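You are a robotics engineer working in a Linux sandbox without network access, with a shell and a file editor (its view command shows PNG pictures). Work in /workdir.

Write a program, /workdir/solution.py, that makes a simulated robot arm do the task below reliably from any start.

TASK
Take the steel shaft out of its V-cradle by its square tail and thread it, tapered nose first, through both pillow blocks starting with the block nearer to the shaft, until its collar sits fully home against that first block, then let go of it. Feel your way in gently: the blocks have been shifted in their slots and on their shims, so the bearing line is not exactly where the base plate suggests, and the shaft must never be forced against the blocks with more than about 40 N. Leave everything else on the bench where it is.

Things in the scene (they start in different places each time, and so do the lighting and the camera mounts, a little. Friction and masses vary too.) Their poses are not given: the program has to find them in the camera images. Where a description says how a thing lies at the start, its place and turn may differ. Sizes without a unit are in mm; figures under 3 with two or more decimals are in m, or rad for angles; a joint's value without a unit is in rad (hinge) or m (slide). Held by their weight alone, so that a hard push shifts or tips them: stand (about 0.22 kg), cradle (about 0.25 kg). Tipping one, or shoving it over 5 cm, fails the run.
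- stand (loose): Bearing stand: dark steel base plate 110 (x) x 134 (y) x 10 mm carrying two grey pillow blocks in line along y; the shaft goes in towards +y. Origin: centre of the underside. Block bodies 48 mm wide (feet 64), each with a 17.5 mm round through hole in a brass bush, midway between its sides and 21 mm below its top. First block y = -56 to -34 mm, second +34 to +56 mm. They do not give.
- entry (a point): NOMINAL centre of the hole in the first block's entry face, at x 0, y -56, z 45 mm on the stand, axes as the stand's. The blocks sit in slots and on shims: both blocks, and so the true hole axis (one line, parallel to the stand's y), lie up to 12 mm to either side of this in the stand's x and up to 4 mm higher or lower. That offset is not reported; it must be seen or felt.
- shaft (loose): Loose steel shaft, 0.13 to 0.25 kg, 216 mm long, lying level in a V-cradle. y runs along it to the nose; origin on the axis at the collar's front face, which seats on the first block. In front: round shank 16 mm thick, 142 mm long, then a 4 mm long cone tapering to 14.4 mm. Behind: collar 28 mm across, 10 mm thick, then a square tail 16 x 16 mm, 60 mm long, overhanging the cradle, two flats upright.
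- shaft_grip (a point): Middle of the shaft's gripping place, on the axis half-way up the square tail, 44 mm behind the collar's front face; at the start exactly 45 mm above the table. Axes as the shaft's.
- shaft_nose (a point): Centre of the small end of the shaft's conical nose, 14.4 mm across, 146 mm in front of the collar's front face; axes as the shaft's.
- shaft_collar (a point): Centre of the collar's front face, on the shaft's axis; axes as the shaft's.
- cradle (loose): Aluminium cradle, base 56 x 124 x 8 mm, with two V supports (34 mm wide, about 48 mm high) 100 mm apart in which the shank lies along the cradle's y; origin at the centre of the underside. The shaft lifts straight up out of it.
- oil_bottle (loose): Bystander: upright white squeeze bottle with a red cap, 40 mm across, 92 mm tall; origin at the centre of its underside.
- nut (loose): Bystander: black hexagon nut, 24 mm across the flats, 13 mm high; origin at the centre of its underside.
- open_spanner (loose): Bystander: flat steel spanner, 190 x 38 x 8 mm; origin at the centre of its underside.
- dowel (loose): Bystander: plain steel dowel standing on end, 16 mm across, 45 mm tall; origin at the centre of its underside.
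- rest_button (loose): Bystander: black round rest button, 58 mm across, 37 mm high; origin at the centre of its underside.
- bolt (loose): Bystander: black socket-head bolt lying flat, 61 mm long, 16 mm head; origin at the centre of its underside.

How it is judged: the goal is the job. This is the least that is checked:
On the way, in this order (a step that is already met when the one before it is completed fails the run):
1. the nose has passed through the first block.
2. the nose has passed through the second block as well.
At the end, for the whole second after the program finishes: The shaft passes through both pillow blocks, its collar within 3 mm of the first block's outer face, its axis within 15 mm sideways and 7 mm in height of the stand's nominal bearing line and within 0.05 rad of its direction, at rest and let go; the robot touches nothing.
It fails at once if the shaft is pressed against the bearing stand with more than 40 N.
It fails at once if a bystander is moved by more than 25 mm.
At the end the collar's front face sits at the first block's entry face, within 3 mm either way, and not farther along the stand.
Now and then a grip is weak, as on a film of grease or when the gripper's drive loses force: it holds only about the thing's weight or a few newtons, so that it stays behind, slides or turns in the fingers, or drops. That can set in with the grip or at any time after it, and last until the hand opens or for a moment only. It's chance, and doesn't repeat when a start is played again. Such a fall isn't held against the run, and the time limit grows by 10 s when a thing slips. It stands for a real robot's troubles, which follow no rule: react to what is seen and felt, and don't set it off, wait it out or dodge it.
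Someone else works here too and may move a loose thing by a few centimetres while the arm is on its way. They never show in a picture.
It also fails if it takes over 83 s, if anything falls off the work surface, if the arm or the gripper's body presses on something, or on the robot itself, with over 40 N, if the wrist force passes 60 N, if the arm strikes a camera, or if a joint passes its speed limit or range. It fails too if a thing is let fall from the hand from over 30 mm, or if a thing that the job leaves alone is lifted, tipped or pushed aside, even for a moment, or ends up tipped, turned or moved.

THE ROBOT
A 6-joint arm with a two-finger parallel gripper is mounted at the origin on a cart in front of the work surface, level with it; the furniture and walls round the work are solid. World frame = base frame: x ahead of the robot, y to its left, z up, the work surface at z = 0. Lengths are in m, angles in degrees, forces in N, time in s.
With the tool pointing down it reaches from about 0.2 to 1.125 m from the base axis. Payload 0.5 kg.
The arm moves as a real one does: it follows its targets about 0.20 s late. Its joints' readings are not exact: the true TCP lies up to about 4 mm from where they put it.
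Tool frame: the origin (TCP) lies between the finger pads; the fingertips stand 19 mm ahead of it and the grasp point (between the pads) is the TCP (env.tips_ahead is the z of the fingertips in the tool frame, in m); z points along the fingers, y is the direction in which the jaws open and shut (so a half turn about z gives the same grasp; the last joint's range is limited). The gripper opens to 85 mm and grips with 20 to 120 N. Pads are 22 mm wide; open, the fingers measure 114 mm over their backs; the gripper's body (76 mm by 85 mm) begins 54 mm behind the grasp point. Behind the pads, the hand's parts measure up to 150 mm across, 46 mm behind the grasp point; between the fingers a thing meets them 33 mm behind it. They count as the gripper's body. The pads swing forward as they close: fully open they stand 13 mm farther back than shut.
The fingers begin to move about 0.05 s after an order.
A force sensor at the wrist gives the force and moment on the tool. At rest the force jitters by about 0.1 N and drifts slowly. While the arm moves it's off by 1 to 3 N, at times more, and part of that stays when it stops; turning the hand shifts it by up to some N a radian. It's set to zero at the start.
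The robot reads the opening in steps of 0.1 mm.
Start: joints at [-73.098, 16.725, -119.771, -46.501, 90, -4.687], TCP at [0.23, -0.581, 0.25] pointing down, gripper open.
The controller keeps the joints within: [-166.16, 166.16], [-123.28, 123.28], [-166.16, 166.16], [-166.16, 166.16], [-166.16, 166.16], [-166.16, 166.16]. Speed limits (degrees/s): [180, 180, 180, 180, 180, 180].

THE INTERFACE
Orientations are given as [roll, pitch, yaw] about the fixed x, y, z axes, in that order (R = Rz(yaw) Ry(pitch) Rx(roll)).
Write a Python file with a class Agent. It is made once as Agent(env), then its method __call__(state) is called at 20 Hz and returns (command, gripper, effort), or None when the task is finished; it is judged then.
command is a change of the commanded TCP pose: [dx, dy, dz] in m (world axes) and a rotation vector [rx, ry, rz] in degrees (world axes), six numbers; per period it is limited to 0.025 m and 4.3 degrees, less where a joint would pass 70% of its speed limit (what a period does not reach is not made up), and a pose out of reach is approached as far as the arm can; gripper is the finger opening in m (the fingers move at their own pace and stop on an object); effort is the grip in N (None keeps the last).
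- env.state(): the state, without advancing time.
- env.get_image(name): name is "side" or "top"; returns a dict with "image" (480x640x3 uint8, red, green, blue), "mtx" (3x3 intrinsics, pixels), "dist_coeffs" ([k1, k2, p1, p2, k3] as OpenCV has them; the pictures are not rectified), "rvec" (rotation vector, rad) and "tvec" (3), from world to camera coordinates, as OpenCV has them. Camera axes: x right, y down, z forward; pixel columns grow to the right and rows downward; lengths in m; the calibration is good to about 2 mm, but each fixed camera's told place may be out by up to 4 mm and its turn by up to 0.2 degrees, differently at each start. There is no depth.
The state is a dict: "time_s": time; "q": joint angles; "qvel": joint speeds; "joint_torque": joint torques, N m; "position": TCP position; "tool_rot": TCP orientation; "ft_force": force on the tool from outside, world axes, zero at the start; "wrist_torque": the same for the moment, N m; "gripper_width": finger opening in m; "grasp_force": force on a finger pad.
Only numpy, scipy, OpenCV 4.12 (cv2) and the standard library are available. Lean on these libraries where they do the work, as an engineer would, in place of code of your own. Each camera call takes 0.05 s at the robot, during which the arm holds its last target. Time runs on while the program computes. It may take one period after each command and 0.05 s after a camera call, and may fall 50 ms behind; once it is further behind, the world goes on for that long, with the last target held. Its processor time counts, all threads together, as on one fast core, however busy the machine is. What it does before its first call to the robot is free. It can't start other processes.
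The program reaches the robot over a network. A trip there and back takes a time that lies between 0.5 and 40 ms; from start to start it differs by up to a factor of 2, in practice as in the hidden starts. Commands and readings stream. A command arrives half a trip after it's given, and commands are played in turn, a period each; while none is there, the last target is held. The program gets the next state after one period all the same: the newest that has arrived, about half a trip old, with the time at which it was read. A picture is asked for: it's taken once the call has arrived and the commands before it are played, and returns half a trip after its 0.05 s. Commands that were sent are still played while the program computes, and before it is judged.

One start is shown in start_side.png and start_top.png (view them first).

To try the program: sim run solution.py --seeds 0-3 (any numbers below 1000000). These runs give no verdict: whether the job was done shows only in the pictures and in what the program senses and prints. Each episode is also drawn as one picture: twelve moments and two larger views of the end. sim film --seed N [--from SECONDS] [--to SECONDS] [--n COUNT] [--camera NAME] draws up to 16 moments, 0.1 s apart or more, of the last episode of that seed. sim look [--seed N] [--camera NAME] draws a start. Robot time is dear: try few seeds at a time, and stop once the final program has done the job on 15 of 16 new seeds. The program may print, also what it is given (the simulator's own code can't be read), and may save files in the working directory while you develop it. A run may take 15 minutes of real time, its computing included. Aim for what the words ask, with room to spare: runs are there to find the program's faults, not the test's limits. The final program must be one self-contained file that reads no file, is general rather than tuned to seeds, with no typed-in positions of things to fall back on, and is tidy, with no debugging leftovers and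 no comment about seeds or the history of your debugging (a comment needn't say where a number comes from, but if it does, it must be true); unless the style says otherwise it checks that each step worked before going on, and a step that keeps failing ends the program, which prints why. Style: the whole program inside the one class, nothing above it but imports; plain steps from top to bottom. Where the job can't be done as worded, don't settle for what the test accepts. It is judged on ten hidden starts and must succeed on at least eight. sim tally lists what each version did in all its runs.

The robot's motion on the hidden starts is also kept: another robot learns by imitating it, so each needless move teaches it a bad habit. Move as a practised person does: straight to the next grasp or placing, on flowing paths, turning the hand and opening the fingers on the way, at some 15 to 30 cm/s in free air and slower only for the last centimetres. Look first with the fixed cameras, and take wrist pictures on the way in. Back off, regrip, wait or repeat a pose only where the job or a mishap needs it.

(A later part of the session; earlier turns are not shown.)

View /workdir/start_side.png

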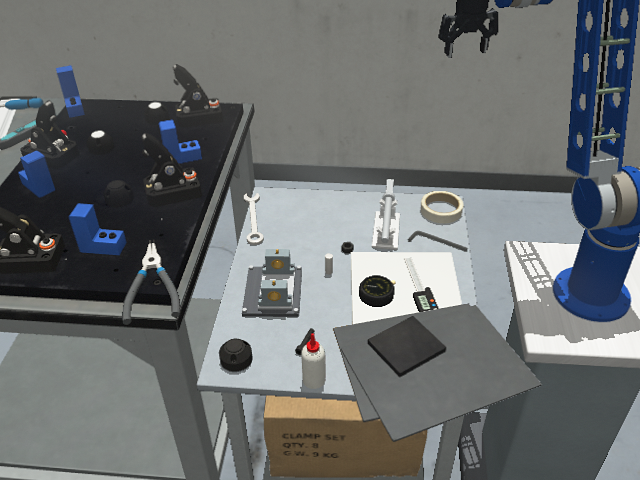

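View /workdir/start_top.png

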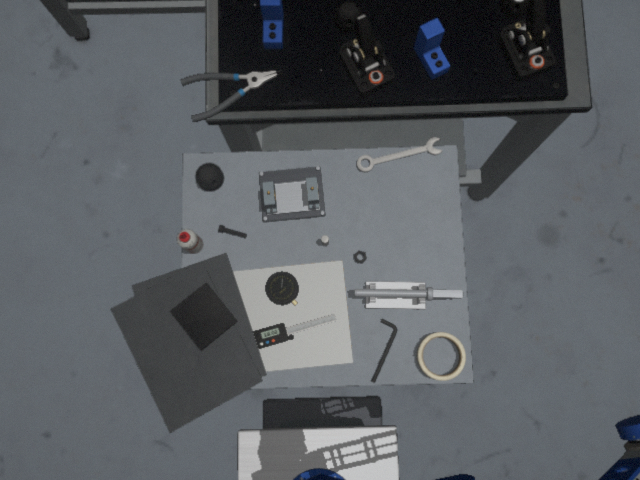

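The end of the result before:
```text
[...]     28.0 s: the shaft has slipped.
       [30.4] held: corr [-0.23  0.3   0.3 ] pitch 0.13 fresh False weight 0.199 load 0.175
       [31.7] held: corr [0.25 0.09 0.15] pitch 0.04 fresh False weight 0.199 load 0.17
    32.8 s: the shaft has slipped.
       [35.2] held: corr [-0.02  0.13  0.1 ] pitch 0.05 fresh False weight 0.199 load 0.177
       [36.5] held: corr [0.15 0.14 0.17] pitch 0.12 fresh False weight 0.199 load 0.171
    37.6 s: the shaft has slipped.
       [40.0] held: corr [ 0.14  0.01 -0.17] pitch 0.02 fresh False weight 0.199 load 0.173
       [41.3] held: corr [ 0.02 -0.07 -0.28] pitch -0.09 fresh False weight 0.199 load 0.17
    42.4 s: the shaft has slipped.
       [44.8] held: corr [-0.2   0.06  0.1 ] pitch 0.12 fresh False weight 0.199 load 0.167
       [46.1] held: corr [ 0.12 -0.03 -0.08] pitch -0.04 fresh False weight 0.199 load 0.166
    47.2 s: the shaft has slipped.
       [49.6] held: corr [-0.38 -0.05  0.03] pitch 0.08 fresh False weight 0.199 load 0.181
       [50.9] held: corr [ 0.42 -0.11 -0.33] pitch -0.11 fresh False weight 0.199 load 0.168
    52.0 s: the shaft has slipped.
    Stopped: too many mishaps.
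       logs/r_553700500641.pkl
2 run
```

```bash
cd /workdir; python3 - <<'E'
import pickle,numpy as np
np.set_printoptions(suppress=True,precision=2,linewidth=200)
log=pickle.load(open('/workdir/logs/r_553700500641.pkl','rb'))[0]
for l in log:
    st=l[1]; t=st['time_s']
    if 14.2<t<15.3 or 27.5<t<28.5 or 4.9<t<5.8: print(l[0],round(t,2),st['ft_force'],st['wrist_torque'],round(st['gripper_width']*1e3,2),round(st['grasp_force'],1),round(st['position'][2]*1e3,1),l[5] is not None and l[5]*1e3,l[6] and np.array(l[6]))
E
ls -t pics | head -1; sim film --seed 26 --from 26 --to 29 --n 4 --camera top
```

```text
line_up 4.91 [-0.49 -0.1  -4.27] [-0.18  0.05  0.01] 13.8 117.3 86.4 [-120.88 -105.81   39.62] [0.19 0.18]
line_up 4.96 [-1.75 -0.42 -0.74] [-0.15  0.04  0.  ] 13.8 117.3 89.5 [-113.49 -104.63   42.51] [0.16 0.17]
line_up 5.01 [-1.21 -0.71 -2.18] [-0.17  0.02  0.  ] 13.8 117.3 91.9 [-105.75 -103.31   44.67] [0.18 0.17]
line_up 5.06 [-0.59 -0.38 -2.63] [-0.17  0.02  0.01] 13.8 117.3 93.1 [ -98.15 -101.67   45.81] [0.18 0.18]
line_up 5.11 [-0.23  0.11 -2.81] [-0.16  0.02  0.  ] 13.8 117.3 93.6 [-90.69 -99.77  46.26] [0.17 0.17]
line_up 5.16 [ 1.07  1.08 -2.81] [-0.16  0.02 -0.  ] 13.8 117.4 93.6 [-83.27 -97.7   46.27] [0.17 0.17]
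line_up 5.21 [ 0.17  0.55 -3.51] [-0.17  0.01  0.  ] 13.8 117.4 93.4 [-75.86 -95.51  46.02] [0.18 0.17]
line_up 5.26 [ 0.3  -0.32 -0.47] [-0.06 -0.07 -0.05] 15.95 4.9 93.0 [-68.33 -93.2   45.64] [0.06 0.17]
recover 5.31 [-0.25  0.44 -0.46] [0.01 0.09 0.06] 16.06 2.7 92.6 [-60.93 -90.69  45.31] [0.   0.17]
recover 5.36 [-1.38 -1.78 -1.37] [0.05 0.14 0.09] 13.57 119.8 91.8 [-53.78 -87.89  44.64] [-0.04  0.17]
recover 5.41 [ 0.31 -0.58  1.32] [0.25 0.06 0.04] 13.57 117.5 91.3 [-46.14 -84.76  44.35] [-0.24  0.17]
recover 5.46 [1.46 0.9  0.69] [ 0.16 -0.14 -0.04] 13.57 117.7 91.0 [-38.6  -81.71  44.05] [-0.16  0.17]
recover 5.51 [ 0.56 -0.72  0.05] [-0.06 -0.15 -0.03] 13.57 117.7 90.7 [-32.78 -79.15  43.57] [0.07 0.17]
recover 5.56 [ 0.24 -0.34 -1.26] [-0.11 -0.07  0.  ] 13.57 117.8 89.8 [-29.   -77.22  42.8 ] [0.11 0.17]
recover/put_down 5.61 [-0.22 -0.68 -1.93] [-0.05 -0.05 -0.01] 13.57 117.6 88.9 [-26.56 -76.01  41.98] [0.06 0.17]
recover/put_down 5.66 [ 0.18  0.56 -2.63] [-0.16 -0.05 -0.01] 13.57 118.4 88.2 [-25.01 -75.38  41.24] [0.17 0.17]
recover/put_down 5.71 [-0.59 -0.21 -2.42] [-0.14 -0.02  0.  ] 13.57 118.4 87.5 [-23.98 -75.19  40.62] [0.14 0.17]
recover/put_down 5.76 [-0.07  0.2  -2.07] [-0.14 -0.03  0.  ] 13.57 118.4 86.8 [-23.21 -75.41  39.95] [0.15 0.17]
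grasp 14.23 [-0.01 -0.    0.06] [ 0.02  0.   -0.01] 31.89 0.0 27.4 False None
grasp 14.28 [-0.02  0.02 -0.13] [-0.01  0.   -0.  ] 26.77 0.0 27.4 False None
grasp 14.33 [ 0.2   0.11 -0.09] [-0.   -0.01 -0.  ] 21.78 0.0 27.3 False None
grasp 14.38 [ 0.4  -0.2   0.26] [ 0.   -0.02 -0.  ] 16.78 0.0 27.4 False None
grasp 14.43 [-1.39  0.31  3.58] [0.11 0.3  0.07] 13.21 85.3 27.5 False None
grasp 14.48 [-1.53 -0.19  3.49] [0.07 0.31 0.07] 12.02 118.6 27.5 False None
grasp 14.53 [-1.5  -0.06  3.56] [0.08 0.32 0.07] 12.02 118.4 27.5 False None
grasp 14.58 [-1.5   0.24  3.36] [0.09 0.33 0.07] 12.02 118.4 27.5 False None
line_up 14.63 [-1.53 -0.07  3.56] [0.1  0.32 0.06] 12.02 118.4 27.5 [ -20.8  -103.2   -28.33] None
line_up 14.68 [-1.42 -0.09  3.41] [0.08 0.34 0.07] 12.02 118.4 27.5 [ -20.8  -103.2   -28.33] None
line_up 14.73 [-1.43  0.08  3.26] [0.08 0.32 0.07] 12.02 118.4 27.5 [ -20.8  -103.2   -28.33] None
line_up 14.78 [-1.52  0.24  3.32] [0.1  0.35 0.07] 12.02 118.4 27.5 [ -20.8  -103.2   -28.33] None
line_up 14.83 [-0.02 -2.16  3.88] [-0.24  0.08 -0.01] 12.02 117.7 27.5 [ -20.69 -103.29  -28.33] None
line_up 14.88 [ 0.46 -2.62  2.45] [-0.39 -0.11  0.  ] 12.02 116.6 27.6 [ -20.9  -103.28  -28.23] None
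recover 14.93 [ 1.1   0.14 -1.55] [ 0.09 -0.14 -0.08] 14.99 30.8 28.4 [ -21.82 -102.58  -26.97] None
recover 14.98 [ 1.33 -0.19 -2.16] [ 0.   -0.11 -0.09] 15.47 16.3 31.3 [ -22.3  -102.32  -23.77] None
recover 15.03 [-0.13 -0.96 -4.29] [-0.27  0.03  0.02] 11.78 120.1 36.6 [ -22.42 -102.37  -18.42] None
recover 15.08 [ 0.39 -0.96 -2.64] [-0.19 -0.01  0.02] 11.78 118.9 43.6 [ -22.11 -102.39  -11.51] None
recover 15.13 [-0.06 -0.56 -0.02] [-0.19 -0.01  0.01] 11.78 118.9 50.5 [ -21.52 -102.41   -4.87] None
recover 15.18 [-0.41  0.59 -0.63] [-0.17 -0.02 -0.  ] 11.78 118.9 55.7 [ -21.08 -102.41    0.22] None
recover/put_down 15.23 [ 0.03 -0.2  -1.15] [-0.18 -0.02 -0.03] 11.78 118.9 59.3 [ -20.86 -102.36    3.6 ] None
recover/put_down 15.28 [-0.25 -0.32 -2.08] [-0.17 -0.01 -0.  ] 11.78 118.9 61.4 [ -20.9  -102.31    5.66] None
approach 27.53 [ 0.17  0.13 -2.54] [-0.19 -0.    0.  ] 12.02 117.3 66.8 [ -1.11 -36.96   7.33] [0.2  0.17]
approach 27.58 [-0.52 -0.15 -1.67] [-0.19 -0.01 -0.  ] 12.02 117.3 63.4 [ -1.19 -33.24   4.02] [0.19 0.17]
thread/feed 27.63 [ 0.29 -0.17 -1.35] [-0.16 -0.02  0.01] 12.02 117.3 61.2 [ -1.17 -29.15   1.88] [0.16 0.17]
thread/feed 27.68 [-0.46 -0.23 -1.96] [-0.13 -0.01 -0.02] 12.02 117.4 60.0 [ -1.06 -25.18   0.68] [0.13 0.17]
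thread/feed 27.73 [-0.35  0.13 -2.25] [-0.15 -0.01  0.02] 12.02 117.4 59.4 [ -0.86 -21.75   0.07] [0.16 0.17]
thread/feed 27.78 [ 0.22  0.75 -2.21] [-0.15 -0.02  0.  ] 12.02 117.4 59.1 [ -0.47 -18.79  -0.27] [0.15 0.17]
thread/feed 27.83 [ 1.25  0.09 -2.36] [-0.17 -0.02  0.  ] 12.02 117.4 59.0 [ -0.11 -16.04  -0.47] [0.17 0.17]
thread/feed 27.88 [ 0.95  0.1  -2.31] [-0.16 -0.03 -0.  ] 12.02 117.4 58.7 [  0.02 -13.42  -0.75] [0.16 0.17]
thread/feed 27.93 [-0.14 -0.02 -2.47] [-0.15 -0.03  0.  ] 12.02 117.4 58.3 [ -0.1  -11.01  -1.11] [0.15 0.17]
recover 27.98 [ 0.48 -2.68 -2.47] [-0.73 -0.1  -0.04] 12.02 117.4 57.9 [-0.34 -9.02 -1.57] [0.74 0.17]
recover 28.03 [ 0.65 -6.84 -1.89] [-1.35 -0.1   0.06] 12.02 117.4 57.9 [-0.27 -8.82 -2.03] [1.36 0.17]
recover 28.08 [ 0.97 -8.46 -1.8 ] [-1.59 -0.11  0.06] 12.02 117.4 57.9 [-0.12 -8.77 -2.28] [1.6  0.17]
recover 28.13 [ 0.96 -8.92 -2.01] [-1.69 -0.11  0.08] 12.02 117.4 57.8 [-0.09 -8.75 -2.47] [1.7  0.17]
recover 28.18 [ 0.92 -9.11 -1.76] [-1.73 -0.09  0.09] 12.02 117.4 57.8 [-0.07 -8.73 -2.57] [1.74 0.17]
recover 28.23 [ 0.4  -9.02 -2.  ] [-1.74 -0.1   0.09] 12.02 117.4 57.7 [-0.07 -8.72 -2.63] [1.75 0.17]
recover/withdraw 28.28 [ 0.73 -9.25 -2.08] [-1.76 -0.11  0.08] 12.02 117.4 57.7 [-0.06 -8.72 -2.66] [1.77 0.17]
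recover/withdraw 28.33 [ 0.78 -9.36 -1.86] [-1.74 -0.11  0.08] 12.02 117.4 57.7 [-0.06 -8.71 -2.69] [1.76 0.17]
recover/withdraw 28.38 [ 0.84 -9.25 -1.72] [-1.75 -0.11  0.07] 12.02 117.4 57.7 [-0.06 -8.71 -2.7 ] [1.76 0.17]
recover/withdraw 28.43 [ 0.77 -9.71 -2.06] [-1.75 -0.11  0.07] 12.02 117.4 57.7 [-0.06 -8.71 -2.69] [1.77 0.17]
recover/withdraw 28.48 [ 0.58 -9.12 -1.9 ] [-1.75 -0.1   0.08] 12.02 117.4 57.7 [-0.06 -8.71 -2.69] [1.76 0.17]
film_44_26.png
picture: /workdir/pics/part_1_26.png
```

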